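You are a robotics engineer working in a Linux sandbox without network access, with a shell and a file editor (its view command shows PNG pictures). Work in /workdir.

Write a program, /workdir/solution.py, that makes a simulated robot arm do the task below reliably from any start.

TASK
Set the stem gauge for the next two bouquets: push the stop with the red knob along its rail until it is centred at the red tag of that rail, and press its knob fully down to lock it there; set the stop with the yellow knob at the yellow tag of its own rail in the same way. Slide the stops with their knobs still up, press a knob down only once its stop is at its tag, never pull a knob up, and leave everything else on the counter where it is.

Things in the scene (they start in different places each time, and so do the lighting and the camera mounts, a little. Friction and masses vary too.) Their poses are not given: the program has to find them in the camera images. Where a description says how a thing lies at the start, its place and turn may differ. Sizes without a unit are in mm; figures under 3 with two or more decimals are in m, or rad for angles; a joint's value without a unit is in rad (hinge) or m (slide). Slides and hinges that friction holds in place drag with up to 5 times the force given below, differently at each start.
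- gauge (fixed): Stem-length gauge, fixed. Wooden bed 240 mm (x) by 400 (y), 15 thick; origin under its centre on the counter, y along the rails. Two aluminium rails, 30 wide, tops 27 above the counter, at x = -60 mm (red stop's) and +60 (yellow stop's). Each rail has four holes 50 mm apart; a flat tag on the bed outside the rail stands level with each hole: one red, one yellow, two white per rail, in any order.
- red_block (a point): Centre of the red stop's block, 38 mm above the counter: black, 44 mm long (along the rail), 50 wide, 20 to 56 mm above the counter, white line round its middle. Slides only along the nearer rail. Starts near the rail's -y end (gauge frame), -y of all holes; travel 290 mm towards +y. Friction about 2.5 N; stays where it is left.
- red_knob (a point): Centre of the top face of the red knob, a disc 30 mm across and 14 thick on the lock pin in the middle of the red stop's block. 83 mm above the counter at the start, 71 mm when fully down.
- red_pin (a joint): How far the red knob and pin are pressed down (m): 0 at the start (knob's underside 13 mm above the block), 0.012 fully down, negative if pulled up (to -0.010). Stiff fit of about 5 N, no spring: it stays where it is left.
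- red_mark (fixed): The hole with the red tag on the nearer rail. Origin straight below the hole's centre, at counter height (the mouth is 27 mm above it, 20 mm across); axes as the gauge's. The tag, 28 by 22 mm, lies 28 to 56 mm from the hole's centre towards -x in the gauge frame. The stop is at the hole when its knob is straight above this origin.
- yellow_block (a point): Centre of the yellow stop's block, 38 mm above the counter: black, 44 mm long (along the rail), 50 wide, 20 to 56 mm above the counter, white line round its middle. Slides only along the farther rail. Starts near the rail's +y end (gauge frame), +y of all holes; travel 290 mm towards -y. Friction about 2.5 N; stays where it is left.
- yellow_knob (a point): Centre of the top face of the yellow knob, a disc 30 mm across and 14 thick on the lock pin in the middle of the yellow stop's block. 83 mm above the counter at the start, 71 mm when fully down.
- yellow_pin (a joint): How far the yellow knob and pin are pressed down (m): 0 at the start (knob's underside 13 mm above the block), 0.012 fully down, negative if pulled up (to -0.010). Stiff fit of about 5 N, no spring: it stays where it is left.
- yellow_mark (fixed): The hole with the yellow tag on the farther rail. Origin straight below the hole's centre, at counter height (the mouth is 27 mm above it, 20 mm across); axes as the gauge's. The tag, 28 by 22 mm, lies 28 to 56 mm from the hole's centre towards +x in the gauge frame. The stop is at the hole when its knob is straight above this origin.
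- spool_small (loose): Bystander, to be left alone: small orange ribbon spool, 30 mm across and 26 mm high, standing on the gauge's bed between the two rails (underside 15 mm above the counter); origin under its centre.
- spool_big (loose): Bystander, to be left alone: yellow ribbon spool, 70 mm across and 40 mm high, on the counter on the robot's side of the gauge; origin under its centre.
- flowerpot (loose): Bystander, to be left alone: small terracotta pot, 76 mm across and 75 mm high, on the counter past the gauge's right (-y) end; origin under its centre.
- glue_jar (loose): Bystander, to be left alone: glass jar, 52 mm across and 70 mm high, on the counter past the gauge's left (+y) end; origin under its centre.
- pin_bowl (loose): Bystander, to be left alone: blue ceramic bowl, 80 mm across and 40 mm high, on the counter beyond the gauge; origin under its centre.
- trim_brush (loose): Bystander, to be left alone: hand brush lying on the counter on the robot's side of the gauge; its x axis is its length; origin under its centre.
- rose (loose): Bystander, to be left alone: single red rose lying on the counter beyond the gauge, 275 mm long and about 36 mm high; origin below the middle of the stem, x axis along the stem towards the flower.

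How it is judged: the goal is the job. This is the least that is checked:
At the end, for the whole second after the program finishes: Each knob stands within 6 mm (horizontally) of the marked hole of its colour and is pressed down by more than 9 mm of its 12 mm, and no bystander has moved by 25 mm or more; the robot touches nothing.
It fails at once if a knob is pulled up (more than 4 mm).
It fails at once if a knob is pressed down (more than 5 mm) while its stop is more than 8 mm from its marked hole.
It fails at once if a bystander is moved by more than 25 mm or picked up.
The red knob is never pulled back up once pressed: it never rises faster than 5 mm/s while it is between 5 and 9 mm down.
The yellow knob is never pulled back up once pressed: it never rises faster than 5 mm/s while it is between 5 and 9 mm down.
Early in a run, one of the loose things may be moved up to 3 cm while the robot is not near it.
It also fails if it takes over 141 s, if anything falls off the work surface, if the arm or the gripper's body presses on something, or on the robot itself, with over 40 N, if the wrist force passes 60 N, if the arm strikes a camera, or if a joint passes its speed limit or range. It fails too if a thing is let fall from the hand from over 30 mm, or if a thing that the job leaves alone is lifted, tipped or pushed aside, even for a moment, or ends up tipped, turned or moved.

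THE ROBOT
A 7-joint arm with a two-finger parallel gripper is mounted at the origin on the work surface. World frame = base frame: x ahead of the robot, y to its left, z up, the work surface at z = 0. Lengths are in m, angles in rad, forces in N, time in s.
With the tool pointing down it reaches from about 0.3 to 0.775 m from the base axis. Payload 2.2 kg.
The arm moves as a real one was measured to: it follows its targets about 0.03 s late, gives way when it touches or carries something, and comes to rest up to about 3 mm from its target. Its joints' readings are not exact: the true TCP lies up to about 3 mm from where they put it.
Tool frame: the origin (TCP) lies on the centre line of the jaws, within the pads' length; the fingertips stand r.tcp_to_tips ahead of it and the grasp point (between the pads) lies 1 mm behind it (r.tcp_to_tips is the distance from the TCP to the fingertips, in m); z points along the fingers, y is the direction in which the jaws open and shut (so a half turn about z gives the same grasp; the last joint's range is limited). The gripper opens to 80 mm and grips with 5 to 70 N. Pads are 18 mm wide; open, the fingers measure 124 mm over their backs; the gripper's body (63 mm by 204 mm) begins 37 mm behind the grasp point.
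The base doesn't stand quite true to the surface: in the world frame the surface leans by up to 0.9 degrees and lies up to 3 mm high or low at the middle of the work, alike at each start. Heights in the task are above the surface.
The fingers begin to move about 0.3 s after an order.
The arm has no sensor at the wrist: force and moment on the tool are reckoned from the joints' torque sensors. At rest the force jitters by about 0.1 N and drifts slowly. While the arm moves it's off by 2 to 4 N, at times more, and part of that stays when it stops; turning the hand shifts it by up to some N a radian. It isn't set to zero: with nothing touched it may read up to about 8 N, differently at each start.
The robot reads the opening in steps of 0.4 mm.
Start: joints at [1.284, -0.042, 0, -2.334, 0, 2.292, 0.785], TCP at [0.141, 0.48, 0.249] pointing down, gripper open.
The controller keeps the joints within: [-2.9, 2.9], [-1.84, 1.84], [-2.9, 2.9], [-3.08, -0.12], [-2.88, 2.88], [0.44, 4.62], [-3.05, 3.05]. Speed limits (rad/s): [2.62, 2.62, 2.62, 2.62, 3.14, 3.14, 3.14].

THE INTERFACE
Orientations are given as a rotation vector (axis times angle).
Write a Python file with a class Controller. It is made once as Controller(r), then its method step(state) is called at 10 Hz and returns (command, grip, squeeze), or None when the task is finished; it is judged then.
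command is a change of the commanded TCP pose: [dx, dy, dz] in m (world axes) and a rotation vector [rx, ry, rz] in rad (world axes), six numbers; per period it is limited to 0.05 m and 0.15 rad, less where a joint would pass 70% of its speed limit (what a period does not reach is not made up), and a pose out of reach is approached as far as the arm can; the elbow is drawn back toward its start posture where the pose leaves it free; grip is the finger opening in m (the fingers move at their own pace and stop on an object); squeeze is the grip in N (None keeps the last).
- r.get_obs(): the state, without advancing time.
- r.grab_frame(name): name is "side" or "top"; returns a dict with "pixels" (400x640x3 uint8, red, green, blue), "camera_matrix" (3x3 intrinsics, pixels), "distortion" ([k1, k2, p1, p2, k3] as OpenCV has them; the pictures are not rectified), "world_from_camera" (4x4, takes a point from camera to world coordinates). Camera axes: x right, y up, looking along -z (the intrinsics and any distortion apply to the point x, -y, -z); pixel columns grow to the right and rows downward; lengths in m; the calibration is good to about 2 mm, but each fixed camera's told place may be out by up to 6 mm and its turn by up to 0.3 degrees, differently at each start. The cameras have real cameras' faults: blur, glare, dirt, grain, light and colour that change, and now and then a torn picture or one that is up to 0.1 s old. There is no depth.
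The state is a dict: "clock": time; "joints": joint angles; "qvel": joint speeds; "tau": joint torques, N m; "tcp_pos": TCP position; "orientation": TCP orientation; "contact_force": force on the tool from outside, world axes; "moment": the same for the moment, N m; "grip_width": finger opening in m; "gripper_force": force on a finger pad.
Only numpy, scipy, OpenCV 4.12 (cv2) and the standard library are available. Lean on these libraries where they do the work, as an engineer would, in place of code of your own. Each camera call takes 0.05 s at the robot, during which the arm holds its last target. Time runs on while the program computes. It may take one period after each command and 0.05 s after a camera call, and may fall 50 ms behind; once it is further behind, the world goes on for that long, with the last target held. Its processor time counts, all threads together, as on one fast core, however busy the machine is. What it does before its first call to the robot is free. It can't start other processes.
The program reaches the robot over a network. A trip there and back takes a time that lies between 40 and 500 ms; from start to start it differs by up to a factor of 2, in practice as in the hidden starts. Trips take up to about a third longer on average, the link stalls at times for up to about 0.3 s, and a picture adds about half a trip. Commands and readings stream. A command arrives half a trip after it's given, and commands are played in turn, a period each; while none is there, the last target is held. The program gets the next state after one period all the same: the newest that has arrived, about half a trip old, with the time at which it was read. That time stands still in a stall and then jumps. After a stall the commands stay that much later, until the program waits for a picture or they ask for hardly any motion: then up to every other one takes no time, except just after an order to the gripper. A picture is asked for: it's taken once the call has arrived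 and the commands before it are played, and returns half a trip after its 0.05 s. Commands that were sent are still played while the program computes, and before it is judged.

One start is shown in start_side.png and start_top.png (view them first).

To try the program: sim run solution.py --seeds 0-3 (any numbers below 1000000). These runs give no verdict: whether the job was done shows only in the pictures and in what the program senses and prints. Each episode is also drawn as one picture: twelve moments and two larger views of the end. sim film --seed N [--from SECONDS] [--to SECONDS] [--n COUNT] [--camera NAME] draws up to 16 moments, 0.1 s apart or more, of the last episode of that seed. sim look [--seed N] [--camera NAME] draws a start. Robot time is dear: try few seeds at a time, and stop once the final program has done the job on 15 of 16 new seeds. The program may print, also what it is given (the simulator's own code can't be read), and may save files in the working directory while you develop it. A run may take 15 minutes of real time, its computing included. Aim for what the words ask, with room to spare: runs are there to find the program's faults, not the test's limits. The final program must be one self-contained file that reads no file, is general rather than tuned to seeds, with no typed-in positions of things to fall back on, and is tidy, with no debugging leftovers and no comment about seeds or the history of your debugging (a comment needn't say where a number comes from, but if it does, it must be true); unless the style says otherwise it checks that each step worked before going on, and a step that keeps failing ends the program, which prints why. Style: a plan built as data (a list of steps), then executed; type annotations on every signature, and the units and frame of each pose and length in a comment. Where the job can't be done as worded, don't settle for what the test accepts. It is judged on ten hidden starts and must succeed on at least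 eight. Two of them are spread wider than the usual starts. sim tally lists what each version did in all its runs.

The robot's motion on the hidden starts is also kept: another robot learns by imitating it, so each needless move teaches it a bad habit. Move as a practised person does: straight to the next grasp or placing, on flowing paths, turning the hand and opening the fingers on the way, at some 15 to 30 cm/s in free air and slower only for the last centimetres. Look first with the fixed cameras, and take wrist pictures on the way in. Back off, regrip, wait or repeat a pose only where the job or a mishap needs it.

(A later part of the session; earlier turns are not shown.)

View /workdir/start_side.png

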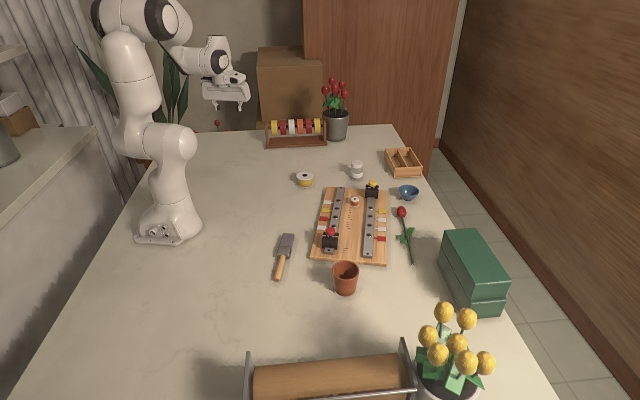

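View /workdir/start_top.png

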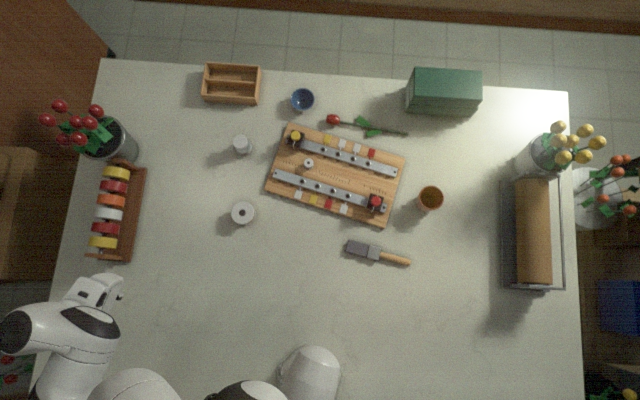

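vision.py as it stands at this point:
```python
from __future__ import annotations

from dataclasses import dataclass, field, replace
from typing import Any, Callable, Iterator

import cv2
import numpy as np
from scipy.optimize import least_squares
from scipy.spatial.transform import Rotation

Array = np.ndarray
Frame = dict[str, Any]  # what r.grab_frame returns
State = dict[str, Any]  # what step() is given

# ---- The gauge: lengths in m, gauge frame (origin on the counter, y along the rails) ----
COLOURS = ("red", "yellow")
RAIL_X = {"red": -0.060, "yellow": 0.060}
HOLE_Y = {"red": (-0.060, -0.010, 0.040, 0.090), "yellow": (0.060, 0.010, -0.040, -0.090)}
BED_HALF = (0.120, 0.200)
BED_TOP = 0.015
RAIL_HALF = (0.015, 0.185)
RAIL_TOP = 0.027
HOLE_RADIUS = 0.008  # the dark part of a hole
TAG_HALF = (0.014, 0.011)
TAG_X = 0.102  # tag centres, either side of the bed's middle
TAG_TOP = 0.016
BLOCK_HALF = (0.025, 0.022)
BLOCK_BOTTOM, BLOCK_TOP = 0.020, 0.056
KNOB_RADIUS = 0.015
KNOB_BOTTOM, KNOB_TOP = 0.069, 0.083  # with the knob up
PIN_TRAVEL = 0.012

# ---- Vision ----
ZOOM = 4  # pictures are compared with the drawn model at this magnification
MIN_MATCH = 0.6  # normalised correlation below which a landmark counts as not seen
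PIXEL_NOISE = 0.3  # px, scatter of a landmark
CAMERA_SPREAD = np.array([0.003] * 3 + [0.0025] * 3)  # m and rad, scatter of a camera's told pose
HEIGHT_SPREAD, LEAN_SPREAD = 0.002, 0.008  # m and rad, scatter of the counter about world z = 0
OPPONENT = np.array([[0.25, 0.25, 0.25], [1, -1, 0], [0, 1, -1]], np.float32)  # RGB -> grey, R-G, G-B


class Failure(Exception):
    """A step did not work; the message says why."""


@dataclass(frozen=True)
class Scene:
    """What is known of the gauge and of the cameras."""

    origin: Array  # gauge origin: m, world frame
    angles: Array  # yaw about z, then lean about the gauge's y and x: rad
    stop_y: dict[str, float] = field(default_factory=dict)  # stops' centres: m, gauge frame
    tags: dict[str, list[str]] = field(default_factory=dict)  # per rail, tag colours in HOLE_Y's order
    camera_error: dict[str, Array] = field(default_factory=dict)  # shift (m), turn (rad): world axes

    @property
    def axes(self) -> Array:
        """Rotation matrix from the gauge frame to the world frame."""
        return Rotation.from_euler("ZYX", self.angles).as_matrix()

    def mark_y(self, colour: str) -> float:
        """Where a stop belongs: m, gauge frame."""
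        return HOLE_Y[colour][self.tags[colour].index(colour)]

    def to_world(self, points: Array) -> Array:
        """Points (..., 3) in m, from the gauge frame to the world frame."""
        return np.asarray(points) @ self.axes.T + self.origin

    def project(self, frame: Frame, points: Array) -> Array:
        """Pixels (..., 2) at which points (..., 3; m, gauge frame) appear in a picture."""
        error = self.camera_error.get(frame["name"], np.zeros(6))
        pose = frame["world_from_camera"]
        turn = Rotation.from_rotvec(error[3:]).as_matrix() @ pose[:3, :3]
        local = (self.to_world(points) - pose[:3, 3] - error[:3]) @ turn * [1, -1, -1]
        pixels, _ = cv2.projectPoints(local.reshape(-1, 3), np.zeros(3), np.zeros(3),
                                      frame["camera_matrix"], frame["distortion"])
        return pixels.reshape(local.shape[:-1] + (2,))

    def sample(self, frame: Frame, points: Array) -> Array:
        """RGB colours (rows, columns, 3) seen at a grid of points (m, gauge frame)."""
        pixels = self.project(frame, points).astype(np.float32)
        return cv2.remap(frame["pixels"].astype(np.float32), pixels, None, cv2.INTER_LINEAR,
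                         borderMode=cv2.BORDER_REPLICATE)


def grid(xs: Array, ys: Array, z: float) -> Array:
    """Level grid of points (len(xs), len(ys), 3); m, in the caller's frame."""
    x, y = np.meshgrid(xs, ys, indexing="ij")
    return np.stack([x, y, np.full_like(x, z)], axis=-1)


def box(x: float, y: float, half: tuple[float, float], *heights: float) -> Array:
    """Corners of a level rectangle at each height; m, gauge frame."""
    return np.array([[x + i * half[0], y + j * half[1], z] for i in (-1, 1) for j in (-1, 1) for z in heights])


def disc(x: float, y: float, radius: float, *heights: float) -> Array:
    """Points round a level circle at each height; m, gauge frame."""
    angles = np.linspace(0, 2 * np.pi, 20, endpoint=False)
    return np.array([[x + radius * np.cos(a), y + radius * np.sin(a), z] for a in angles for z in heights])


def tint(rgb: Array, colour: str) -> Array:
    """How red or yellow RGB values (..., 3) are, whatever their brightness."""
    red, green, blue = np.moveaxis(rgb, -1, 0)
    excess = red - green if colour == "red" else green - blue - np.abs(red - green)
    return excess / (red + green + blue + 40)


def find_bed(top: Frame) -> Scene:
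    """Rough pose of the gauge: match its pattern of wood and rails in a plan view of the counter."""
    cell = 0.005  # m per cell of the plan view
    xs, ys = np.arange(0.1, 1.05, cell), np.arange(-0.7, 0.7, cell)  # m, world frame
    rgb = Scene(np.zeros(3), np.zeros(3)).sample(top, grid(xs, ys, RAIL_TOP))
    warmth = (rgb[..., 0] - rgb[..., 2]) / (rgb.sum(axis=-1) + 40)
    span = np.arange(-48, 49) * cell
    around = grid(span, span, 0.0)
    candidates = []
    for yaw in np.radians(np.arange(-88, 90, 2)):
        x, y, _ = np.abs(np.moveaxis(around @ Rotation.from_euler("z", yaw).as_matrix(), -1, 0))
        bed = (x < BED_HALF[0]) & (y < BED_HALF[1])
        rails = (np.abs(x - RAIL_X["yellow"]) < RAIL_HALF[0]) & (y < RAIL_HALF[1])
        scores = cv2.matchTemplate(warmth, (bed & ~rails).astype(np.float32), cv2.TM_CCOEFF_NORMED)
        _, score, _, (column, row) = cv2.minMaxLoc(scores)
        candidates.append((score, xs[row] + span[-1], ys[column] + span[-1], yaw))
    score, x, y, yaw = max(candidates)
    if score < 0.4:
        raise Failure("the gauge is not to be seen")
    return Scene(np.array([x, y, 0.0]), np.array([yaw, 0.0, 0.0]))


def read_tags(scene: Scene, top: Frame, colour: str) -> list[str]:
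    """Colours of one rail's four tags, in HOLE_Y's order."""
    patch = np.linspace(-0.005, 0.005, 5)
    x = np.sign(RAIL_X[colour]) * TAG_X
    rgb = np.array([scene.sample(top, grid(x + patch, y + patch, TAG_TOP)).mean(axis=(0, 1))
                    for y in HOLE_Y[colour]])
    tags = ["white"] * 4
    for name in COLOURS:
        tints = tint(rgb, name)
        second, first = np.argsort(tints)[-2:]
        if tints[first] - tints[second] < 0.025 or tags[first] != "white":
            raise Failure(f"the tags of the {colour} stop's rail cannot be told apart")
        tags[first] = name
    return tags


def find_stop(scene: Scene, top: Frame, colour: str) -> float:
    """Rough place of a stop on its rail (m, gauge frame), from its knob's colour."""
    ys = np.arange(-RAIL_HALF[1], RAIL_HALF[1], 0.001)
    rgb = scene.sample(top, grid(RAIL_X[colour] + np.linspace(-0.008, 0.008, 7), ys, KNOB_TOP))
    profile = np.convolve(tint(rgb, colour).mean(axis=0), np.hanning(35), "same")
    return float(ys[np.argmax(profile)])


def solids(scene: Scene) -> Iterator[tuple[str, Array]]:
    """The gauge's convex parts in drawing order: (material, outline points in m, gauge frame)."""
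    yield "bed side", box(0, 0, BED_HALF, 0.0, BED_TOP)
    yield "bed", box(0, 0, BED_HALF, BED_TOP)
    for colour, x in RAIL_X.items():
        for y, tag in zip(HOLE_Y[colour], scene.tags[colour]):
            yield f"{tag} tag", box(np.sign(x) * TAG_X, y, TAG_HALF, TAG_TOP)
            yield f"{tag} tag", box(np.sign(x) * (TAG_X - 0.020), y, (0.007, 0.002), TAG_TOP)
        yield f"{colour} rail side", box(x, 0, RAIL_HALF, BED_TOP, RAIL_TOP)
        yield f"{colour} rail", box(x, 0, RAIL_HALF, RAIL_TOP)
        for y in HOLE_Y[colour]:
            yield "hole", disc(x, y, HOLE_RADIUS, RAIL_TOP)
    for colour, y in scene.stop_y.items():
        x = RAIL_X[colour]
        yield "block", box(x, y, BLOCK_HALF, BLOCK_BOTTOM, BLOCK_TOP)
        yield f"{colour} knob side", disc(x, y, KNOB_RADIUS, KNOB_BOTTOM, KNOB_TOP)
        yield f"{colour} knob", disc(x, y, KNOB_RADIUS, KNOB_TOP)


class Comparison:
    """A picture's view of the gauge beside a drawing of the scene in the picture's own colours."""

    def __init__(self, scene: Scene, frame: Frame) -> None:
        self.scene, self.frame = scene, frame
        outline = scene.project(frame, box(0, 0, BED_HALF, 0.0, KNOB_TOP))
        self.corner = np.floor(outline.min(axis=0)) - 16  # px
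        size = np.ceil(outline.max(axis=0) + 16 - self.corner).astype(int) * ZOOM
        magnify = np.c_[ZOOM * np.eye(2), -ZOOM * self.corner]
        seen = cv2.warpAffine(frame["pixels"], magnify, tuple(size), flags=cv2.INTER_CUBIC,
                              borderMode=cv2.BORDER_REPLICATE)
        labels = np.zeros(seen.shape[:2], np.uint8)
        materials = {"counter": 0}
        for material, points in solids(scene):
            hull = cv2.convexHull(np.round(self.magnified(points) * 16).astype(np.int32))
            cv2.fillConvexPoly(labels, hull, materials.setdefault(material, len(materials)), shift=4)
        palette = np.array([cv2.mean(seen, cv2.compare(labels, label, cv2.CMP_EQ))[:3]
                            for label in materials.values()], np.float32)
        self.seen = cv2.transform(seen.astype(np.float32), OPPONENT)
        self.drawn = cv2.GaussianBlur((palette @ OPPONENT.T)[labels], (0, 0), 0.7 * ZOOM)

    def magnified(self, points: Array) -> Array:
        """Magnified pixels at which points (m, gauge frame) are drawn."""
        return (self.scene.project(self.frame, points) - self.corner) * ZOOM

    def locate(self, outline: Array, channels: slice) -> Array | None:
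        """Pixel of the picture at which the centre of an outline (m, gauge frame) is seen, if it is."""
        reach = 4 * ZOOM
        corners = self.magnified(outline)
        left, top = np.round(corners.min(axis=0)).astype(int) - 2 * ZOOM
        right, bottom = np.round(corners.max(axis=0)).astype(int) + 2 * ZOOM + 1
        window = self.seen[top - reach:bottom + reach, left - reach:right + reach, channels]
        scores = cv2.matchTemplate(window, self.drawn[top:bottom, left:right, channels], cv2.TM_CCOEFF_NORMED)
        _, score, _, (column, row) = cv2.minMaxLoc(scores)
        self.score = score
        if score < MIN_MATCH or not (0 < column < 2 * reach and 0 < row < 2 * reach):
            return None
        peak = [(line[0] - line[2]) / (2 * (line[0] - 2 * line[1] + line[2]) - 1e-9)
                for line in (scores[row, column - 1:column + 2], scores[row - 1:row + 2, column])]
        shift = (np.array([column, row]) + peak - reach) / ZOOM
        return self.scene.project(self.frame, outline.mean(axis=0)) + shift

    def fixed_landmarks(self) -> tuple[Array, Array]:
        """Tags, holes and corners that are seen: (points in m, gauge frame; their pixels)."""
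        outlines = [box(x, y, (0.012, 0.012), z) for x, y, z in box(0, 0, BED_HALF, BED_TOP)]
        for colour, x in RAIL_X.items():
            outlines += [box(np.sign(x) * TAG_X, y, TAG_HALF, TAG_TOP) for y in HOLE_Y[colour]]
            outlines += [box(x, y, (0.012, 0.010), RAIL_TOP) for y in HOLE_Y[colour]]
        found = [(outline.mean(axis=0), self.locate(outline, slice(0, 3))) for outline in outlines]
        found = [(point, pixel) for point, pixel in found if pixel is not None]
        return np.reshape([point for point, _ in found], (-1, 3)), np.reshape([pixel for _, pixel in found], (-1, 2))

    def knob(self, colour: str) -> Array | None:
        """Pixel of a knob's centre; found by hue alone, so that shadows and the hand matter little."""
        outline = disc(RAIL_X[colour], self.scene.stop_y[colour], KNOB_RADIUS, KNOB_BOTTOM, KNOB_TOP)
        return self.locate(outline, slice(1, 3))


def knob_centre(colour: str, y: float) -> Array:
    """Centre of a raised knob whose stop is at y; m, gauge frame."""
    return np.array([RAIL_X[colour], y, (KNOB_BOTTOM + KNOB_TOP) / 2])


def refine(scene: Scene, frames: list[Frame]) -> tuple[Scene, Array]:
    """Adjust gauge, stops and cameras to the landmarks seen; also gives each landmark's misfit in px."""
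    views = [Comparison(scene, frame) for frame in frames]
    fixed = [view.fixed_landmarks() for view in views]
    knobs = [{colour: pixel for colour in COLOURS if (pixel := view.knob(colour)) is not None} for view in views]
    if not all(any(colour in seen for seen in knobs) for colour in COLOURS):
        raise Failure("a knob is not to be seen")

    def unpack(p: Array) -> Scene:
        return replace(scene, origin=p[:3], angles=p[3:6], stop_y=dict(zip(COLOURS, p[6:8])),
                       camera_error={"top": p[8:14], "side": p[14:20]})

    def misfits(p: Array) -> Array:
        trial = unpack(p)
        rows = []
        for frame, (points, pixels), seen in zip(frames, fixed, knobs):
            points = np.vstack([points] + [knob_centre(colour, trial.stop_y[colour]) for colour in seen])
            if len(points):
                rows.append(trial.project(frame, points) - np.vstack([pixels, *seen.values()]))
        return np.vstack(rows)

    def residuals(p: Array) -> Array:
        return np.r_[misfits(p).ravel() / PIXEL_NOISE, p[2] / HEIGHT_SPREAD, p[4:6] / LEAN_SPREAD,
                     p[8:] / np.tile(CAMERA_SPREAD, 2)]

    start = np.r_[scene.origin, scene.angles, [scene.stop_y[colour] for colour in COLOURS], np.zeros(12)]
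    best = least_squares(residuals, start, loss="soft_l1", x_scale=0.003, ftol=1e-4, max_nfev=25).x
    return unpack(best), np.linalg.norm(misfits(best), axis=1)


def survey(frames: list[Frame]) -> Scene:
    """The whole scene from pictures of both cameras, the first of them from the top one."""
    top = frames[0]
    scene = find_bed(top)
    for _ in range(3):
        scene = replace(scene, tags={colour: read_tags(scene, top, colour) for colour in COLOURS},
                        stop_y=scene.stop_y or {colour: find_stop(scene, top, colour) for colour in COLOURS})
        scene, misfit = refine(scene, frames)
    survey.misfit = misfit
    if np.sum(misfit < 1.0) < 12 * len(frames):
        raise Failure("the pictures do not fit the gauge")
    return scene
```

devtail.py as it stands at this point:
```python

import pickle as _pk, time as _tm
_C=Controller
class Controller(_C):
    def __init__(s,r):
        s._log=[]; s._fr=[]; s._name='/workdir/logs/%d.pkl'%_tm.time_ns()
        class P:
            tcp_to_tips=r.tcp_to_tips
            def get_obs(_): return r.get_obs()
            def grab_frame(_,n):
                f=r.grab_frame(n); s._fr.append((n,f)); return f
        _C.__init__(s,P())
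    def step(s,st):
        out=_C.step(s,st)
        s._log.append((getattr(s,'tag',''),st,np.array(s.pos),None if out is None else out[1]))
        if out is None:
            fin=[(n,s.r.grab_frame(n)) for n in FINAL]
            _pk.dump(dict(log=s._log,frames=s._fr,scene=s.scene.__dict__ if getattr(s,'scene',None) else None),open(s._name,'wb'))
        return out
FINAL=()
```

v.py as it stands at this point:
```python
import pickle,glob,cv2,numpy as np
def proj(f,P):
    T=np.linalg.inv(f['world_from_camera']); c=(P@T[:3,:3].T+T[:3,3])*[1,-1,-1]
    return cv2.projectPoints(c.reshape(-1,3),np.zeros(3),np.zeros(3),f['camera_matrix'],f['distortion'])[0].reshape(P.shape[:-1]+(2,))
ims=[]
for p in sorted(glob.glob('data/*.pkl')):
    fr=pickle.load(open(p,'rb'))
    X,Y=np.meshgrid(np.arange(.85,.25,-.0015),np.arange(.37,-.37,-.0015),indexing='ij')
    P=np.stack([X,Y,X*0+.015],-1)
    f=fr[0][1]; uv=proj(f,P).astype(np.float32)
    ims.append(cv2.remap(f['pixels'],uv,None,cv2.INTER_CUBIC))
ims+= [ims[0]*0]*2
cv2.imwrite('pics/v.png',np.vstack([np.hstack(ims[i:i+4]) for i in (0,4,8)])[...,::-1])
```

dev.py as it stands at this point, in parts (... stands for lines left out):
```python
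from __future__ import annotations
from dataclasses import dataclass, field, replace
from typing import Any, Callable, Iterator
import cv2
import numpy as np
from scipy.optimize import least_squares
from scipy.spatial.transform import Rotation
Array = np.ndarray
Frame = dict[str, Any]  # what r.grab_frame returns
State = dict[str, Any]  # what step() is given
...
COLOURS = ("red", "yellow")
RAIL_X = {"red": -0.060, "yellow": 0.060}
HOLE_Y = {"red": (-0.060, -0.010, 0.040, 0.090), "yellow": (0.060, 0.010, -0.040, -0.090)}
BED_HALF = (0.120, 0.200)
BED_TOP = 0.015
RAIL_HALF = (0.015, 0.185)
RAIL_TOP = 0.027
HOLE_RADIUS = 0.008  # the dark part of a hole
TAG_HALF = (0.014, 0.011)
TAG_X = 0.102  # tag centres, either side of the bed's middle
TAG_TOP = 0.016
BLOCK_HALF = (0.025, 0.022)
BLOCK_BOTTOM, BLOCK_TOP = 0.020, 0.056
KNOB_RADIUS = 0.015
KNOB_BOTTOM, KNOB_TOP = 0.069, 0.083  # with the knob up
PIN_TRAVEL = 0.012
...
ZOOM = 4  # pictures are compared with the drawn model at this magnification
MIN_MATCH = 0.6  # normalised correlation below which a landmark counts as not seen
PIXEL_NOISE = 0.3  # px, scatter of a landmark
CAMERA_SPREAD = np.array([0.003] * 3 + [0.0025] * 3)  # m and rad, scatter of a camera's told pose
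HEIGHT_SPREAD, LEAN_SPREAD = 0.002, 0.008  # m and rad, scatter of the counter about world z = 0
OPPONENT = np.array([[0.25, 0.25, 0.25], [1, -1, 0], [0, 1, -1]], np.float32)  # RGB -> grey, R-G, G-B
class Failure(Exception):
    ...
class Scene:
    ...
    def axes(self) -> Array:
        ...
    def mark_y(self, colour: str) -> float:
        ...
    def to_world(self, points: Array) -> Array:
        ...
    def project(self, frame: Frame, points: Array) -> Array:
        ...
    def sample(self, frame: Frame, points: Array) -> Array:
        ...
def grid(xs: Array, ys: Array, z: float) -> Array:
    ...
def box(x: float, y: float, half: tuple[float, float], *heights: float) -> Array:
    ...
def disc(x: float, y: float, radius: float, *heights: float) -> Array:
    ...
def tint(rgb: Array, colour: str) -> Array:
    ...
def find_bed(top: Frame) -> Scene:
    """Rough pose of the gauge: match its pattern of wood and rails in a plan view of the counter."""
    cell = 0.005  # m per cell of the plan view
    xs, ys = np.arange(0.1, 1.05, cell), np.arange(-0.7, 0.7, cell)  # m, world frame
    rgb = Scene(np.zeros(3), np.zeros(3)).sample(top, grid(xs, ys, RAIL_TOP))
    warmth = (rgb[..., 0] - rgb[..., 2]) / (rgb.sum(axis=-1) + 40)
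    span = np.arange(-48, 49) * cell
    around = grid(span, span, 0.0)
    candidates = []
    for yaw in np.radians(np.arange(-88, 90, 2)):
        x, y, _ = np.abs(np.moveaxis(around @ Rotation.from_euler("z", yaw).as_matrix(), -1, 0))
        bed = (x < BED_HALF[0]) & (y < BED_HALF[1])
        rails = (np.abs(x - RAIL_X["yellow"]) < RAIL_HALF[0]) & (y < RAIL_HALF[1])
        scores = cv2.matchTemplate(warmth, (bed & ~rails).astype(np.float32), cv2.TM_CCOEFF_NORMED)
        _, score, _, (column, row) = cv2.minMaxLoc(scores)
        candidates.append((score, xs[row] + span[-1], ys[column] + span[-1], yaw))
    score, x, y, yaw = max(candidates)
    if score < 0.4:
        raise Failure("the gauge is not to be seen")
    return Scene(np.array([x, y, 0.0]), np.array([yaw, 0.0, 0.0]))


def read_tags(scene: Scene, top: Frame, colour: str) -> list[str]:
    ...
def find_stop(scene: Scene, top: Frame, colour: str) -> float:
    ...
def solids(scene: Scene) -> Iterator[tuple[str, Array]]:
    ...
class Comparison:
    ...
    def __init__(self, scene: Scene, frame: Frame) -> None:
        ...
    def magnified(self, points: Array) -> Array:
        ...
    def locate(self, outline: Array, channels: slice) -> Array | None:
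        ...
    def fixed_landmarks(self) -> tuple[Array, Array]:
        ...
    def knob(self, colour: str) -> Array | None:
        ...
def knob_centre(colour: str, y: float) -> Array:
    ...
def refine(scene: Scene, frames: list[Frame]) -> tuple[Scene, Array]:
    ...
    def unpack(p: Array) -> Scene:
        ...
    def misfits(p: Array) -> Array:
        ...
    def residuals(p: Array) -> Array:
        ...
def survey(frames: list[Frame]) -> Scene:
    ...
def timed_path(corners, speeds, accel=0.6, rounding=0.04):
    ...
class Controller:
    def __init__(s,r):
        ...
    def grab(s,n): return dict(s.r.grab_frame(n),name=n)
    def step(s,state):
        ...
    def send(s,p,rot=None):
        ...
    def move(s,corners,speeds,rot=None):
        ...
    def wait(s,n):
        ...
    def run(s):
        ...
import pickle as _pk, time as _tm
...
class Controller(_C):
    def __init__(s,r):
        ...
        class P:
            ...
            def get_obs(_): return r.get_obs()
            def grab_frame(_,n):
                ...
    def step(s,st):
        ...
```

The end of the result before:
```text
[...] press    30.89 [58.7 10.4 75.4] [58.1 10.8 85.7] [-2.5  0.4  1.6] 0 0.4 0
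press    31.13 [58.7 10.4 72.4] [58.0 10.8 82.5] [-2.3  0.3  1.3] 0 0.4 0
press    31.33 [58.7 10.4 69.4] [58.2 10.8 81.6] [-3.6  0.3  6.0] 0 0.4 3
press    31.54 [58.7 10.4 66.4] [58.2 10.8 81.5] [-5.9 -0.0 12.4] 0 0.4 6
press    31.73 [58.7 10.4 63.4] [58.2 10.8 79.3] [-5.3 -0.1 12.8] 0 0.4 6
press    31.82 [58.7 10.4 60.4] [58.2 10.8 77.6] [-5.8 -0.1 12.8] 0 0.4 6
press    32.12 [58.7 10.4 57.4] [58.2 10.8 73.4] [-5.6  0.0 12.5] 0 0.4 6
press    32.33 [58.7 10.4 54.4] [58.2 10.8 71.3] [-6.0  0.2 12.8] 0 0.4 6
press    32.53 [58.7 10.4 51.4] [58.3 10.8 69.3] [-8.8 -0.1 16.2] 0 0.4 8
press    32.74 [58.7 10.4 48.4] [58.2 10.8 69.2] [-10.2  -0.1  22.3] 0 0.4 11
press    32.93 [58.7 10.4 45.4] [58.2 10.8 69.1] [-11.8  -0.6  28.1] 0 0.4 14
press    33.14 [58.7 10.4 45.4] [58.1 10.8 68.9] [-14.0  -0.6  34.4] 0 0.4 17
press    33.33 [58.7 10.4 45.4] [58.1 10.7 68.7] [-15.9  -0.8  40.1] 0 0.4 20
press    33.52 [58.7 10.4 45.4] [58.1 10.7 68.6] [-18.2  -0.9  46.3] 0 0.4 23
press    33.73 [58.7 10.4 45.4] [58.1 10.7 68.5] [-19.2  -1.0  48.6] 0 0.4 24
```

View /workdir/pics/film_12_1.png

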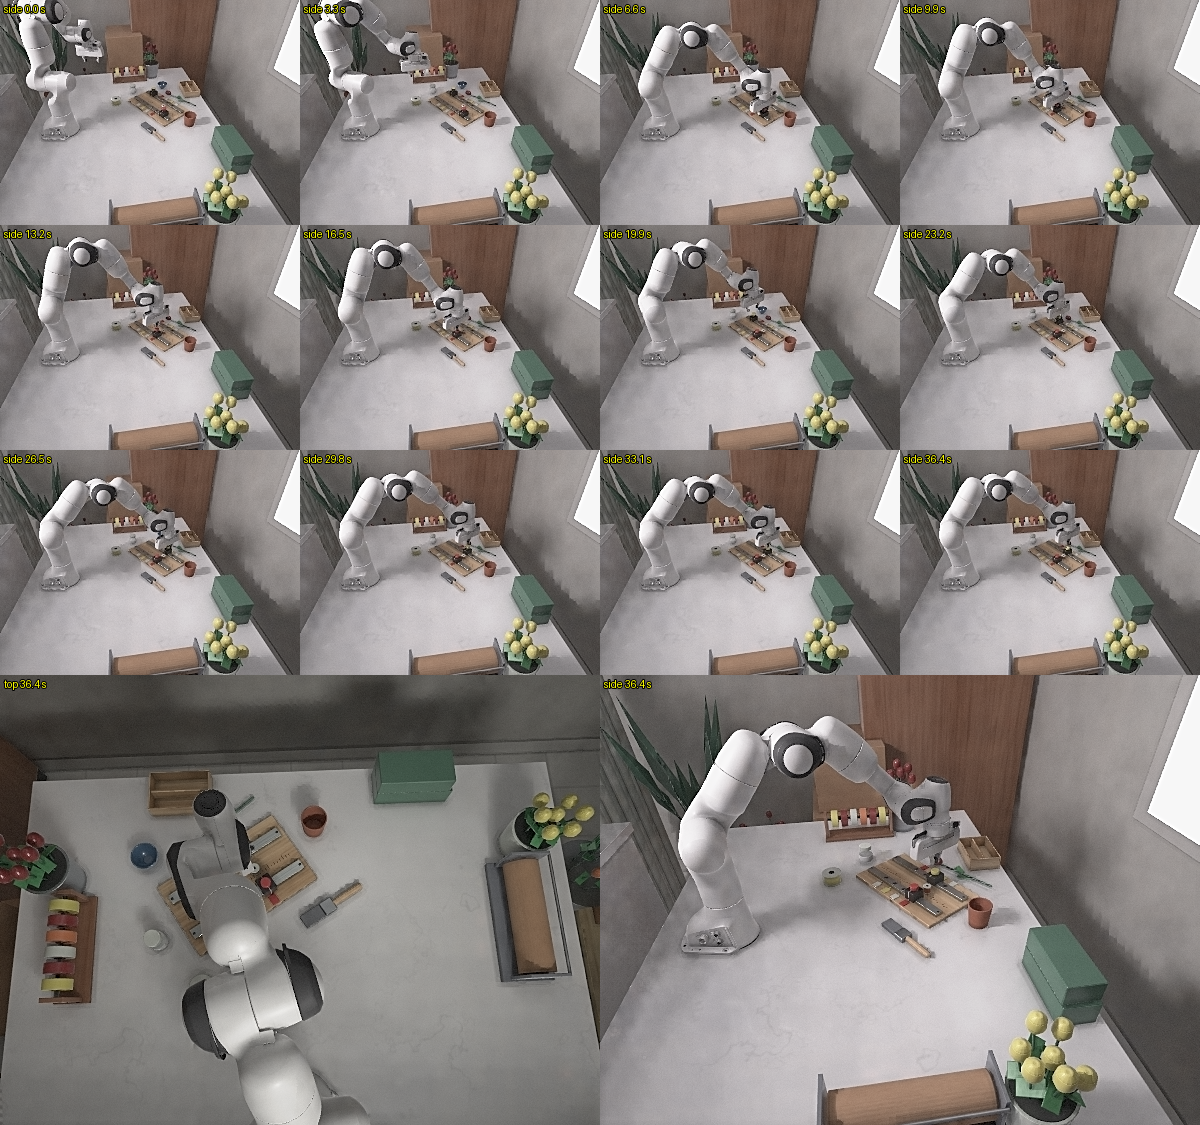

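```bash
cd /workdir; python3 - <<'E'
s=open('vision.py').read()
s='''"""Set the two stops of a stem-length gauge at their tags and lock them.

A drawn model of the gauge is fitted to both fixed cameras. Each stop is then gripped by its
block, across the rail, and pushed by the distance seen between knob and hole, so that offsets
of the cameras and of the arm cancel. A picture confirms its place, and the shut fingertips
press the knob down until they feel its end stop.
"""
'''+s
s=s.replace("from scipy.optimize","from scipy.interpolate import BPoly\nfrom scipy.optimize")
s=s.replace('''Frame = dict[str, Any]  # what r.grab_frame returns
State = dict[str, Any]  # what step() is given
''','''Frame = dict[str, Any]  # what r.grab_frame returns, plus the camera's "name"
State = dict[str, Any]  # what step() is given
Command = tuple[Array, float, float]  # TCP change (m, rad; world axes), opening (m), squeeze (N)
Motion = Iterator[Command]  # one command per period
''')
s=s.replace('''MIN_MATCH = 0.6  # normalised correlation below which a landmark counts as not seen
''','''LANDMARK_MATCH, KNOB_MATCH = 0.6, 0.75  # normalised correlation below which it counts as not seen
''')
s=s.replace('''

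class Failure''','''
# ---- Motion: heights are of the fingertips above the counter, in m ----
PERIOD = 0.1  # s
LONGEST_LAG = 1.2  # s from a command to the reading that shows its effect
FREE_SPEED, SLIDE_SPEED, PRESS_SPEED = 0.28, 0.15, 0.025  # m/s
ACCELERATION = 0.7  # m/s^2
CORNER = 0.040  # m cut off each leg to round a corner
TRAVEL_HEIGHT = 0.135
HOVER_HEIGHT = KNOB_TOP + 0.014
GRIP_HEIGHT = 0.047  # above the small spool, and with the gripper's body clear of the knob
OPEN = 0.072  # m, opening round a block
PINCH = 0.040  # m, narrower than a block but wider than a knob, which is thus never gripped
SQUEEZE = 30.0  # N
SLIDE_TOLERANCE = 0.0015  # m along the rail, by the arm's readings
SEEN_TOLERANCE = 0.0035  # m along the rail, by the side camera
ARM_STIFFNESS = 1900.0  # N/m, vertical
HARD_STOP = 30.0  # N, more than the stiffest pin takes
LONGEST_LEAD = 0.022  # m that the target may be below the TCP, which bounds the pressing force
TRIES = 3  # per step


class Failure''',1)
s=s.replace('''def find_bed(top: Frame)''','''def find_bed(frame: Frame)''').replace(".sample(top, grid(xs",".sample(frame, grid(xs")
s=s.replace('''def read_tags(scene: Scene, top: Frame, colour''','''def read_tags(scene: Scene, frames: list[Frame], colour''')
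s=s.replace('''    rgb = np.array([scene.sample(top, grid(x + patch, y + patch, TAG_TOP)).mean(axis=(0, 1))
                    for y in HOLE_Y[colour]])
''','''    rgb = np.array([[scene.sample(frame, grid(x + patch, y + patch, TAG_TOP)).mean(axis=(0, 1))
                     for y in HOLE_Y[colour]] for frame in frames])
''').replace("tints = tint(rgb, name)","tints = tint(rgb, name).mean(axis=0)").replace("< 0.025 or tags","< 0.02 or tags")
s=s.replace('''def find_stop(scene: Scene, top: Frame, colour: str) -> float:
    """Rough place of a stop on its rail (m, gauge frame), from its knob's colour."""
    ys = np.arange(-RAIL_HALF[1], RAIL_HALF[1], 0.001)
    rgb = scene.sample(top,''','''def find_stop(scene: Scene, frame: Frame, colour: str) -> float:
    """Rough place of a stop between its rail's end and first hole (m, gauge frame), by its knob's colour."""
    ys = np.linspace(np.sign(HOLE_Y[colour][0]) * RAIL_HALF[1], HOLE_Y[colour][0], 125)
    rgb = scene.sample(frame,''')
s=s.replace("def locate(self, outline: Array, channels: slice)","def locate(self, outline: Array, channels: slice, least_match: float)")
s=s.replace("        self.score = score\n","").replace("score < MIN_MATCH","score < least_match")
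s=s.replace("self.locate(outline, slice(0, 3)))","self.locate(outline, slice(0, 3), LANDMARK_MATCH))").replace("slice(1, 3))","slice(1, 3), KNOB_MATCH)")
s=s.replace('''        return np.reshape([point for point, _ in found], (-1, 3)), np.reshape([pixel for _, pixel in found], (-1, 2))''','''        return (np.reshape([point for point, _ in found], (-1, 3)),
                np.reshape([pixel for _, pixel in found], (-1, 2)))''')
s=s.replace('''    knobs = [{colour: pixel for colour in COLOURS if (pixel := view.knob(colour)) is not None} for view in views]''','''    knobs = [{colour: pixel for colour in COLOURS if (pixel := view.knob(colour)) is not None}
             for view in views]''')
s=s.replace('''    def unpack(p: Array) -> Scene:
''','''    def unpack(p: Array) -> Scene:
''')
s=s[:s.index('def survey(')]
s+='''def survey(lead: Frame, other: Frame) -> Scene:
    """The whole scene from a picture of each camera; the search starts in the lead picture."""
    scene = find_bed(lead)
    scene = replace(scene, tags={colour: read_tags(scene, [lead], colour) for colour in COLOURS},
                    stop_y={colour: find_stop(scene, lead, colour) for colour in COLOURS})
    for _ in range(3):
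        scene, misfit = refine(scene, [lead, other])
    if np.sum(misfit < 1.0) < max(16, 0.75 * len(misfit)):
        raise Failure("the pictures do not fit the gauge")
    if any(read_tags(scene, [lead, other], colour) != scene.tags[colour] for colour in COLOURS):
        raise Failure("the cameras disagree about the tags")
    return scene


def seen_stop_y(scene: Scene, frame: Frame, colour: str) -> float | None:
    """Place (m, gauge frame) of a stop near where the scene has it, or None if its knob is not seen."""
    pixel = Comparison(scene, frame).knob(colour)
    if pixel is None:
        return None
    y, nudge = scene.stop_y[colour], 0.01
    expected, nudged = scene.project(frame, np.array([knob_centre(colour, y), knob_centre(colour, y + nudge)]))
    along = nudged - expected
    return float(y + nudge * (pixel - expected) @ along / (along @ along))


def timed_path(corners: list[Array], top_speed: float, gentle_end: bool) -> Array:
    """TCP positions, one per period, from rest to rest along rounded corners; m, world frame."""
    share = np.linspace(0, 1, 60)[1:]
    pieces = [corners[0][None]]
    for before, corner, after in zip(corners, corners[1:], corners[2:]):
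        enter, leave = (corner + (end - corner) * min(0.49, CORNER / (np.linalg.norm(end - corner) + 1e-9))
                        for end in (before, after))
        pieces.append(np.linspace(pieces[-1][-1], enter, 200)[1:])
        pieces.append(BPoly(np.array([enter, corner, leave])[:, None], [0, 1])(share))
    points = np.vstack(pieces + [np.linspace(pieces[-1][-1], corners[-1], 200)[1:]])

    steps = np.diff(points, axis=0)
    lengths = np.linalg.norm(steps, axis=1) + 1e-12
    distance = np.r_[0, np.cumsum(lengths)]
    curvature = np.linalg.norm(np.diff(steps / lengths[:, None], axis=0), axis=1) / lengths[1:]
    limit = np.r_[0, np.minimum(top_speed, np.sqrt(ACCELERATION / (curvature + 1e-9))), 0]
    if gentle_end:
        limit = np.minimum(limit, 0.035 + 3.0 * (distance[-1] - distance))
    gain = 2 * ACCELERATION * distance  # of speed squared
    speed = np.sqrt(np.minimum(np.minimum.accumulate(limit**2 - gain) + gain,
                               np.minimum.accumulate((limit**2 + gain)[::-1])[::-1] - gain).clip(0))
    times = np.r_[0, np.cumsum(2 * lengths / (speed[1:] + speed[:-1] + 1e-9))]
    ticks = np.linspace(0, times[-1], int(times[-1] / PERIOD) + 2)[1:]
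    return np.column_stack([np.interp(ticks, times, axis) for axis in points.T])


@dataclass(frozen=True)
class Step:
    """One entry of the plan."""

    action: Callable[[str], Motion]
    colour: str = ""  # the stop it works on, if any
    go_back: int = 0  # how many steps earlier the plan resumes if this one fails

    def __str__(self) -> str:
        return f"{self.action.__name__} {self.colour}".strip()


class Controller:
    def __init__(self, r: Any) -> None:
        self.robot = r
        self.state: State = r.get_obs()
        self.target = np.array(self.state["tcp_pos"])  # commanded TCP position: m, world frame
        self.attitude = Rotation.from_rotvec(self.state["orientation"])  # commanded, world frame
        self.opening = float(self.state["grip_width"])  # commanded, m
        self.scene: Scene | None = None
        self.motion = self.execute(self.plan())

    def step(self, state: State) -> Command | None:
        self.state = state
        return next(self.motion, None)

    # ---- The plan ----

    def plan(self) -> list[Step]:
        steps = [Step(self.look)]
        for colour in COLOURS:
            steps += [Step(self.grip, colour),
                      Step(self.slide, colour, go_back=1),
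                      Step(self.release, colour),
                      Step(self.inspect, colour, go_back=3),
                      Step(self.press, colour)]
        return steps + [Step(self.withdraw)]

    def execute(self, steps: list[Step]) -> Motion:
        """Run the steps in turn; one that keeps failing ends the program."""
        failures = [0] * len(steps)
        index = 0
        while index < len(steps):
            step = steps[index]
            try:
                yield from step.action(step.colour)
                index += 1
            except Failure as why:
                failures[index] += 1
                print(f"{step} failed: {why}")
                yield from self.back_off()
                if failures[index] == TRIES:
                    print(f"giving up: {step} failed {TRIES} times")
                    return
                index -= step.go_back
        print("both stops are set and locked")

    # ---- The steps ----

    def look(self, _: str) -> Motion:
        """Find the gauge, its tags and its stops."""
        top, side = self.picture("top"), self.picture("side")
        try:
            self.scene = survey(top, side)
        except Failure:
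            self.scene = survey(side, top)
        yield self.hold()

    def grip(self, colour: str) -> Motion:
        """Come down over a stop and close on the sides of its block."""
        across, along, up = self.scene.axes.T
        block = self.scene.to_world([RAIL_X[colour], self.scene.stop_y[colour], 0.0])
        corners = [self.at_height(block, TRAVEL_HEIGHT), self.at_height(block, GRIP_HEIGHT)]
        if np.linalg.norm(self.at_height(self.target, TRAVEL_HEIGHT) - corners[0]) < CORNER:
            corners.pop(0)
            yield from self.open_fingers()
        elif self.height(self.target) < TRAVEL_HEIGHT:
            corners.insert(0, self.at_height(self.target, TRAVEL_HEIGHT))
        self.opening = OPEN
        attitude = Rotation.from_matrix(np.column_stack([along, across, -up]))
        for periods_left, command in self.travel(corners, FREE_SPEED, attitude, gentle_end=True):
            if periods_left == 1:  # the fingers start late, so they close only after the hand has arrived
                self.opening = PINCH
            yield command
        self.opening = PINCH
        if not (yield from self.wait_for(self.holds_block, LONGEST_LAG + 1.0)):
            raise Failure(f"the fingers closed to {self.state['grip_width'] * 1e3:.0f} mm, not on the block")
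        if abs(self.height(self.state["tcp_pos"]) - GRIP_HEIGHT) > 0.005:
            raise Failure("the hand did not get down to the block")

    def slide(self, colour: str) -> Motion:
        """Push the gripped stop to its hole, making up for what the arm gives way."""
        along = self.scene.axes[:, 1]
        mark = self.scene.mark_y(colour)
        goal = self.state["tcp_pos"] @ along + mark - self.scene.stop_y[colour]  # m along the rail

        def shortfall() -> float:
            return float(goal - self.state["tcp_pos"] @ along)

        def arrived() -> bool:
            return abs(shortfall()) < SLIDE_TOLERANCE and np.abs(self.state["qvel"]).max() < 0.03

        for _ in range(TRIES):
            yield from self.move([self.target + along * shortfall()], SLIDE_SPEED)
            if (yield from self.wait_for(arrived, LONGEST_LAG)) or abs(shortfall()) > 0.020:
                break
        self.scene.stop_y[colour] = mark - shortfall()
        if not self.holds_block():
            raise Failure("the block slipped out of the fingers")
        if abs(shortfall()) > 2 * SLIDE_TOLERANCE:
            raise Failure(f"the stop stuck {shortfall() * 1e3:.1f} mm from its hole")

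    def release(self, _: str) -> Motion:
        """Let go of the block and rise straight over the knob, shutting the fingers once past it."""
        hover = self.at_height(self.state["tcp_pos"], HOVER_HEIGHT)
        self.opening = OPEN - 0.008
        if not (yield from self.wait_for(self.clear_of_block, LONGEST_LAG + 1.0)):
            raise Failure("the fingers did not open")
        for command in self.move([hover], FREE_SPEED):
            yield command
            if self.height(self.target) > KNOB_BOTTOM:
                self.opening = 0.0

    def inspect(self, colour: str) -> Motion:
        """While the fingers shut, check with the side camera that the stop stands at its hole."""
        mark = self.scene.mark_y(colour)
        sightings = []  # m, gauge frame
        for _ in range(TRIES):
            y = seen_stop_y(self.scene, self.picture("side"), colour)
            yield self.hold()
            if y is not None and abs(y - mark) < SEEN_TOLERANCE:
                print(f"{colour} stop seen {(y - mark) * 1e3:+.1f} mm from its hole")
                return
            if y is not None:
                sightings.append(y)
        if len(sightings) < 2:
            print(f"{colour} knob not seen clearly: relying on the distance that its gripped block travelled")
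            return
        self.scene.stop_y[colour] = float(np.median(sightings))
        raise Failure(f"the stop is seen {(self.scene.stop_y[colour] - mark) * 1e3:+.1f} mm from its hole")

    def press(self, colour: str) -> Motion:
        """Press the knob to its end stop.

        Readings come late, so the target goes no deeper than the arm needs in order to overcome
        the pin's drag, with some force to spare, at the end of the pin's travel.
        """
        if not (yield from self.wait_for(lambda: self.state["grip_width"] < 2 * KNOB_RADIUS, LONGEST_LAG + 1.0)):
            raise Failure("the fingers did not shut")
        up = self.scene.axes[:, 2]
        unloaded = self.state["contact_force"] @ up  # N
        start = self.state["clock"]
        knob_top, touched, drag = KNOB_TOP, False, 0.0  # m above the counter; whether it was felt; N
        while (elapsed := self.state["clock"] - start) < 8.0:
            height = self.height(self.state["tcp_pos"])
            load = self.state["contact_force"] @ up - unloaded
            if not touched and height < KNOB_TOP + 0.010 and (self.state["gripper_force"] > 1.0 or load > 8.0):
                knob_top, touched = height, True
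            sunk = knob_top - height if touched else 0.0
            if sunk < PIN_TRAVEL - 0.003:
                drag = max(drag, load)
            if load > HARD_STOP or (sunk > PIN_TRAVEL - 0.0015 and load > drag + 4.0):
                if sunk < PIN_TRAVEL / 2 and height > KNOB_TOP - PIN_TRAVEL + 0.004:
                    raise Failure(f"the knob jammed {sunk * 1e3:.1f} mm down")
                print(f"{colour} knob pressed {sunk * 1e3:.1f} mm, end stop felt at {load:.0f} N")
                return
            force = max(drag, 10.0) + 8.0 + 6.0 * max(0.0, elapsed - 3.0)  # N, rising if no end stop is felt
            floor = max(knob_top - PIN_TRAVEL - force / ARM_STIFFNESS, height - LONGEST_LEAD)
            yield self.go(self.target - up * np.clip(self.height(self.target) - floor, 0.0, PRESS_SPEED * PERIOD))
        raise Failure("no end stop was felt")

    def withdraw(self, _: str) -> Motion:
        """Lift the hand clear of the gauge."""
        yield from self.move([self.at_height(self.target, TRAVEL_HEIGHT)], FREE_SPEED)
        if not (yield from self.wait_for(lambda: self.height(self.state["tcp_pos"]) > HOVER_HEIGHT, LONGEST_LAG)):
            raise Failure("the hand did not rise")

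    def back_off(self) -> Motion:
        """After a failure: free whatever is held and rise above the knobs."""
        if self.scene is None or self.height(self.target) > HOVER_HEIGHT - 0.001:
            return
        if self.opening > 0.0:
            yield from self.open_fingers()
        yield from self.move([self.at_height(self.state["tcp_pos"], HOVER_HEIGHT)], SLIDE_SPEED)
        yield from self.wait_for(lambda: self.height(self.state["tcp_pos"]) > HOVER_HEIGHT - 0.003, LONGEST_LAG)

    # ---- Sensing ----

    def picture(self, name: str) -> Frame:
        return {**self.robot.grab_frame(name), "name": name}

    def height(self, tcp: Array) -> float:
        """Height of the fingertips above the counter (m) for a TCP position (m, world frame)."""
        return float((tcp - self.scene.origin) @ self.scene.axes[:, 2]) - self.robot.tcp_to_tips

    def at_height(self, point: Array, height: float) -> Array:
        """TCP position straight over a point (both m, world frame) with the fingertips at a height (m)."""
        return point + self.scene.axes[:, 2] * (height - self.height(point))

    def holds_block(self) -> bool:
        return abs(self.state["grip_width"] - 2 * BLOCK_HALF[0]) < 0.003 and self.state["gripper_force"] > SQUEEZE / 2

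    def clear_of_block(self) -> bool:
        return self.state["grip_width"] > 2 * BLOCK_HALF[0] + 0.001 and self.state["gripper_force"] < SQUEEZE / 2

    # ---- Moving ----

    def go(self, target: Array, attitude: Rotation | None = None) -> Command:
        """The command that takes the TCP's target to a pose (m, world frame) in one period."""
        attitude = self.attitude if attitude is None else attitude
        change = np.r_[target - self.target, (attitude * self.attitude.inv()).as_rotvec()]
        self.target, self.attitude = target, attitude
        return change, self.opening, SQUEEZE

    def hold(self) -> Command:
        return self.go(self.target)

    def move(self, corners: list[Array], speed: float) -> Motion:
        """Follow a path through TCP positions (m, world frame) at up to a speed (m/s)."""
        for point in timed_path([self.target] + corners, speed, gentle_end=False):
            yield self.go(point)

    def open_fingers(self) -> Motion:
        self.opening = OPEN
        yield from self.wait_for(self.clear_of_block, LONGEST_LAG + 1.0)

    def wait_for(self, condition: Callable[[], bool], timeout: float) -> Generator[Command, None, bool]:
        """Hold still until a condition is met; False if it is not within the timeout (s)."""
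        deadline = self.state["clock"] + timeout
        while not condition():
            if self.state["clock"] > deadline:
                return False
            yield self.hold()
        return True
'''
s=s.replace("Callable, Iterator","Callable, Generator, Iterator").replace("import Rotation","import Rotation, Slerp")
s=s.replace('''        attitude = Rotation.from_matrix(np.column_stack([along, across, -up]))
        for periods_left, command in self.travel(corners, FREE_SPEED, attitude, gentle_end=True):
            if periods_left == 1:  # the fingers start late, so they close only after the hand has arrived
                self.opening = PINCH
            yield command
        self.opening = PINCH
''','''        path = timed_path([self.target] + corners, FREE_SPEED, gentle_end=True)
        downwards = Rotation.from_matrix(np.column_stack([along, across, -up]))
        turn = Slerp([0, 1], Rotation.concatenate([self.attitude, downwards]))
        for done, point in enumerate(path, start=1):
            if done >= len(path) - 1:  # the fingers start late, so they close after the hand has arrived
                self.opening = PINCH
            turned = (1 - np.cos(np.pi * min(1.0, done / (0.7 * len(path))))) / 2
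            yield self.go(point, turn(turned))
''')
open('solution.py','w').write(s)
E
cat > devtail.py <<'E'

import pickle as _pk, time as _tm
_C=Controller
class Controller(_C):
    def __init__(s,r):
        s._log=[]; s._fr=[]; s._name='/workdir/logs/%d.pkl'%_tm.time_ns()
        _C.__init__(s,r)
    def picture(s,n):
        f=_C.picture(s,n); s._fr.append((n,f)); return f
    def execute(s,steps):
        yield from _C.execute(s,steps)
        print('done at',s.state['clock'])
        yield from s.move([np.array([0.25,0.42,0.3])],0.35)
        yield s.hold()
        s.picture('top'); s.picture('side')
    def step(s,st):
        out=_C.step(s,st)
        g=s.motion.gi_yieldfrom if out is not None else None
        g=getattr(g,'gi_yieldfrom',None)
        s._log.append((getattr(g,'__name__','-'),st,np.array(s.target),None if out is None else round(out[1],3)))
        if out is None:
            _pk.dump(dict(log=s._log,frames=s._fr,scene=s.scene.__dict__ if s.scene else None),open(s._name,'wb'))
        return out
E
cat > tv2.py <<'E'
import pickle,glob,cv2,numpy as np,time,sys
from solution import *
np.set_printoptions(precision=1,suppress=True,linewidth=200)
for p in sorted(glob.glob('data/*.pkl')):
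    fr=[dict(f,name=n) for n,f in pickle.load(open(p,'rb'))]
    for a,b in ((0,1),(1,0)):
        try: s=survey(fr[a],fr[b])
        except Failure as e: print('FAIL',a,e); continue
        print(a,s.origin*1e3,np.degrees(s.angles),np.array(list(s.stop_y.values()))*1e3,[s.mark_y(c) for c in COLOURS],np.array([seen_stop_y(s,fr[3],c)-s.stop_y[c] for c in COLOURS])*1e3)
for c in ([[0,0,.06],[0,0,.135],[.12,0,.135],[.12,0,.047]],[[0,0,0],[0,0,0.002]],[[0,0,0],[0,0,0]],[[0,0,.24],[.7,0,.135],[.7,0,.047]]):
    P=timed_path([np.array(x,float) for x in c],.28,True); print(np.linalg.norm(np.diff(np.vstack([c[0],P]),axis=0),axis=1)*1e3,P[-1]*1e3)
E
python3 tv2.py
```

```text
0 [548.   81.1   1. ] [ 2.8 -0.3  0.1] [-120.9  123.2] [0.04, 0.01] [-1.4 -0.6]
FAIL 1 the tags of the red stop's rail cannot be told apart
0 [588.7 170.7  -0.2] [32.2 -0.9 -0.1] [-127.9  111. ] [-0.06, -0.04] [-0.9 -0.8]
FAIL 1 the tags of the yellow stop's rail cannot be told apart
0 [608.5  -2.5   0.3] [ 0.5 -0.8  0.3] [-110.8  108.8] [-0.01, 0.06] [-0.8 -1.2]
FAIL 1 the tags of the red stop's rail cannot be told apart
0 [ 575.3 -101.5   -0.9] [-8.  -0.5  0.2] [-120.3  117.7] [-0.01, -0.09] [-1.9 -0.6]
FAIL 1 the tags of the red stop's rail cannot be told apart
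0 [611.6 -19.1   1. ] [19.5 -0.7  0.1] [-105.2  140.3] [0.04, 0.01] [-1.2 -0.4]
FAIL 1 the tags of the red stop's rail cannot be told apart
0 [ 608.8 -139.7    0.1] [-13.8  -0.7   0.2] [-136.9  118.8] [0.04, 0.01] [-0.8 -1.7]
FAIL 1 the tags of the red stop's rail cannot be told apart
0 [564.  -91.5   1.5] [-5.8 -0.6 -0.1] [-142.3  134.4] [-0.01, 0.01] [-1.6 -1. ]
FAIL 1 the tags of the yellow stop's rail cannot be told apart
0 [557.2  48.3   0.5] [-4.5 -0.5 -0.1] [-123.5  136. ] [-0.06, 0.06] [-1.7 -0.9]
FAIL 1 the tags of the red stop's rail cannot be told apart
0 [554.8 -22.1   0.8] [-18.3  -0.3   0.2] [-132.9  104.5] [0.04, 0.01] [-1.5 -0.9]
FAIL 1 the tags of the red stop's rail cannot be told apart
0 [590.1  -8.3  -0.2] [-0.7 -0.4  0.2] [-106.   120.8] [0.09, 0.06] [-1.3 -0.6]
1 [589.7  -8.3  -0.2] [-0.7 -0.5  0.3] [-105.9  120.3] [0.09, 0.06] [-1.1 -0.3]
[ 3.5 10.4 17.3 19.6 14.5 14.3 17.1 15.4 21.9 20.8 15.2 14.3 17.1 15.1 12.3  9.2  6.8  5.   2.9] [120.   0.  47.]
[1. 1.] [0. 0. 2.]
[0.] [0. 0. 0.]
[ 3.4 10.2 17.  23.8 27.6 27.6 27.6 27.6 27.6 27.6 27.6 27.6 27.6 27.6 27.6 27.6 27.6 27.6 27.6 27.6 27.6 27.6 27.6 27.6 27.6 27.1 21.5 16.5 15.8 17.5 15.  12.1  9.   6.7  5.   2.8] [700.   0.  47.]
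```

```bash
cd /workdir; python3 - <<'E'
s=open('solution.py').read()
s=s.replace("grid(xs, ys, RAIL_TOP))","grid(xs, ys, BED_TOP))")
s=s.replace('''        self.scene: Scene | None = None
''','''        self.scene: Scene | None = None
        self.side_bias = 0.0  # m along the rails by which the side camera alone misplaces a knob
''')
s=s.replace('''            self.scene = survey(side, top)
''','''            self.scene = survey(side, top)
        offsets = [y - self.scene.stop_y[colour] for colour in COLOURS
                   if (y := seen_stop_y(self.scene, side, colour)) is not None]
        self.side_bias = float(np.clip(np.mean(offsets), -0.002, 0.002)) if offsets else 0.0
''')
s=s.replace('''            if y is not None and abs(y - mark) < SEEN_TOLERANCE:
                print(f"{colour} stop seen {(y - mark) * 1e3:+.1f} mm from its hole")
                return
            if y is not None:
                sightings.append(y)
''','''            if y is None:
                continue
            sightings.append(y - self.side_bias)
            if abs(sightings[-1] - mark) < SEEN_TOLERANCE:
                print(f"{colour} stop seen {(sightings[-1] - mark) * 1e3:+.1f} mm from its hole")
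                return
''')
open('solution.py','w').write(s)
E
python3 tv2.py | head -20; mkdir -p old; mv logs/* old; cat solution.py devtail.py > dev.py; sim run dev.py --seeds 2-5
```

```text
0 [548.   81.2   1. ] [ 2.8 -0.3  0.1] [-120.9  123.2] [0.04, 0.01] [-1.4 -0.6]
1 [548.7  72.3   0.8] [ 2.7 -0.3 -0.1] [-98.  146.5] [0.04, 0.01] [-11.7 -15. ]
0 [588.9 170.7  -0.2] [32.1 -0.8 -0.1] [-127.8  111.1] [-0.06, -0.04] [-0.9 -0.8]
1 [597.2 152.7   0.5] [31.8 -0.4 -0.5] [-128.6  110.1] [-0.06, -0.04] [-0.3 -0.2]
0 [608.5  -2.4   0.3] [ 0.5 -0.8  0.2] [-110.9  108.8] [-0.01, 0.06] [-0.9 -1.1]
1 [608.5  -2.4   0.3] [ 0.5 -0.9  0.3] [-110.8  108.8] [-0.01, 0.06] [-0.7 -1.2]
0 [ 575.3 -101.5   -0.9] [-8.  -0.5  0.2] [-120.3  117.8] [-0.01, -0.09] [-1.9 -0.7]
1 [ 575.3 -101.5   -0.9] [-8.  -0.5  0.2] [-120.3  117.8] [-0.01, -0.09] [-1.9 -0.7]
0 [611.7 -18.8   0.9] [19.5 -0.7  0.1] [-105.2  140.3] [0.04, 0.01] [-1.2 -0.4]
1 [611.7 -18.8   0.9] [19.5 -0.7  0.1] [-105.1  140.3] [0.04, 0.01] [-1.3 -0.5]
0 [ 608.8 -139.7    0.1] [-13.8  -0.7   0.1] [-136.9  118.8] [0.04, 0.01] [-0.9 -1.7]
1 [ 608.8 -139.7    0.1] [-13.8  -0.7   0.1] [-136.9  118.7] [0.04, 0.01] [-0.9 -1.6]
0 [564.1 -91.6   1.5] [-5.8 -0.6 -0.1] [-142.3  134.5] [-0.01, 0.01] [-1.6 -1. ]
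1 [564.1 -91.5   1.5] [-5.8 -0.6 -0.1] [-142.3  134.5] [-0.01, 0.01] [-1.6 -1. ]
0 [557.3  48.2   0.5] [-4.5 -0.5 -0.1] [-123.6  136.1] [-0.06, 0.06] [-1.7 -0.9]
1 [557.3  48.3   0.5] [-4.5 -0.5 -0.1] [-123.6  136. ] [-0.06, 0.06] [-1.6 -1. ]
0 [554.8 -22.2   0.8] [-18.3  -0.3   0.2] [-132.9  104.6] [0.04, 0.01] [-1.6 -0.9]
1 [551.8 -35.9   0.7] [-18.6  -0.6   0. ] [-110.   100.7] [0.04, 0.01] [-11.1   0.5]
0 [590.1  -8.3  -0.1] [-0.7 -0.4  0.3] [-106.1  120.8] [0.09, 0.06] [-1.3 -0.7]
1 [589.9  -8.3  -0.1] [-0.7 -0.4  0.3] [-106.   120.7] [0.09, 0.06] [-1.3 -0.5]
seed 2: ran (29.65 s, 0.48 s of it while the program computed)
  peaks (forces smoothed over 0.04 s; joint_speed as a share of its limit): {'wrist_N': 25.8, 'joint_speed': 0.34}
  printed:
    red stop seen +0.8 mm from its hole
    red knob pressed 12.2 mm, end stop felt at 29 N
    yellow stop seen +0.3 mm from its hole
    yellow knob pressed 12.2 mm, end stop felt at 22 N
    both stops are set and locked
    done at 24.1
seed 3: ran (29.78 s, 0.55 s of it while the program computed)
  peaks (forces smoothed over 0.04 s; joint_speed as a share of its limit): {'wrist_N': 24.37, 'joint_speed': 0.4}
  printed:
    red stop seen +0.4 mm from its hole
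    red knob pressed 12.0 mm, end stop felt at 28 N
    yellow stop seen +0.6 mm from its hole
    yellow knob pressed 11.8 mm, end stop felt at 13 N
    both stops are set and locked
    done at 24.0167
seed 4: ran (28.81 s, 0.58 s of it while the program computed)
  peaks (forces smoothed over 0.04 s; joint_speed as a share of its limit): {'wrist_N': 27.67, 'joint_speed': 0.46}
  printed:
    red stop seen +0.5 mm from its hole
    red knob pressed 12.1 mm, end stop felt at 19 N
    yellow stop seen -1.0 mm from its hole
    yellow knob pressed 12.3 mm, end stop felt at 21 N
    both stops are set and locked
    done at 23.525
seed 5: ran (28.82 s, 0.65 s of it while the program computed)
  peaks (forces smoothed over 0.04 s; joint_speed as a share of its limit): {'wrist_N': 22.69, 'joint_speed': 0.36}
  printed:
    red stop seen -1.4 mm from its hole
    red knob pressed 11.8 mm, end stop felt at 13 N
    yellow stop seen -0.1 mm from its hole
    yellow knob pressed 12.2 mm, end stop felt at 21 N
    both stops are set and locked
    done at 23.2167
seed 2 drawn, picture: /workdir/pics/film_16_2.png
seed 3 drawn, picture: /workdir/pics/film_16_3.png
seed 4 drawn, picture: /workdir/pics/film_16_4.png
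seed 5 drawn, picture: /workdir/pics/film_16_5.png
4 run
```

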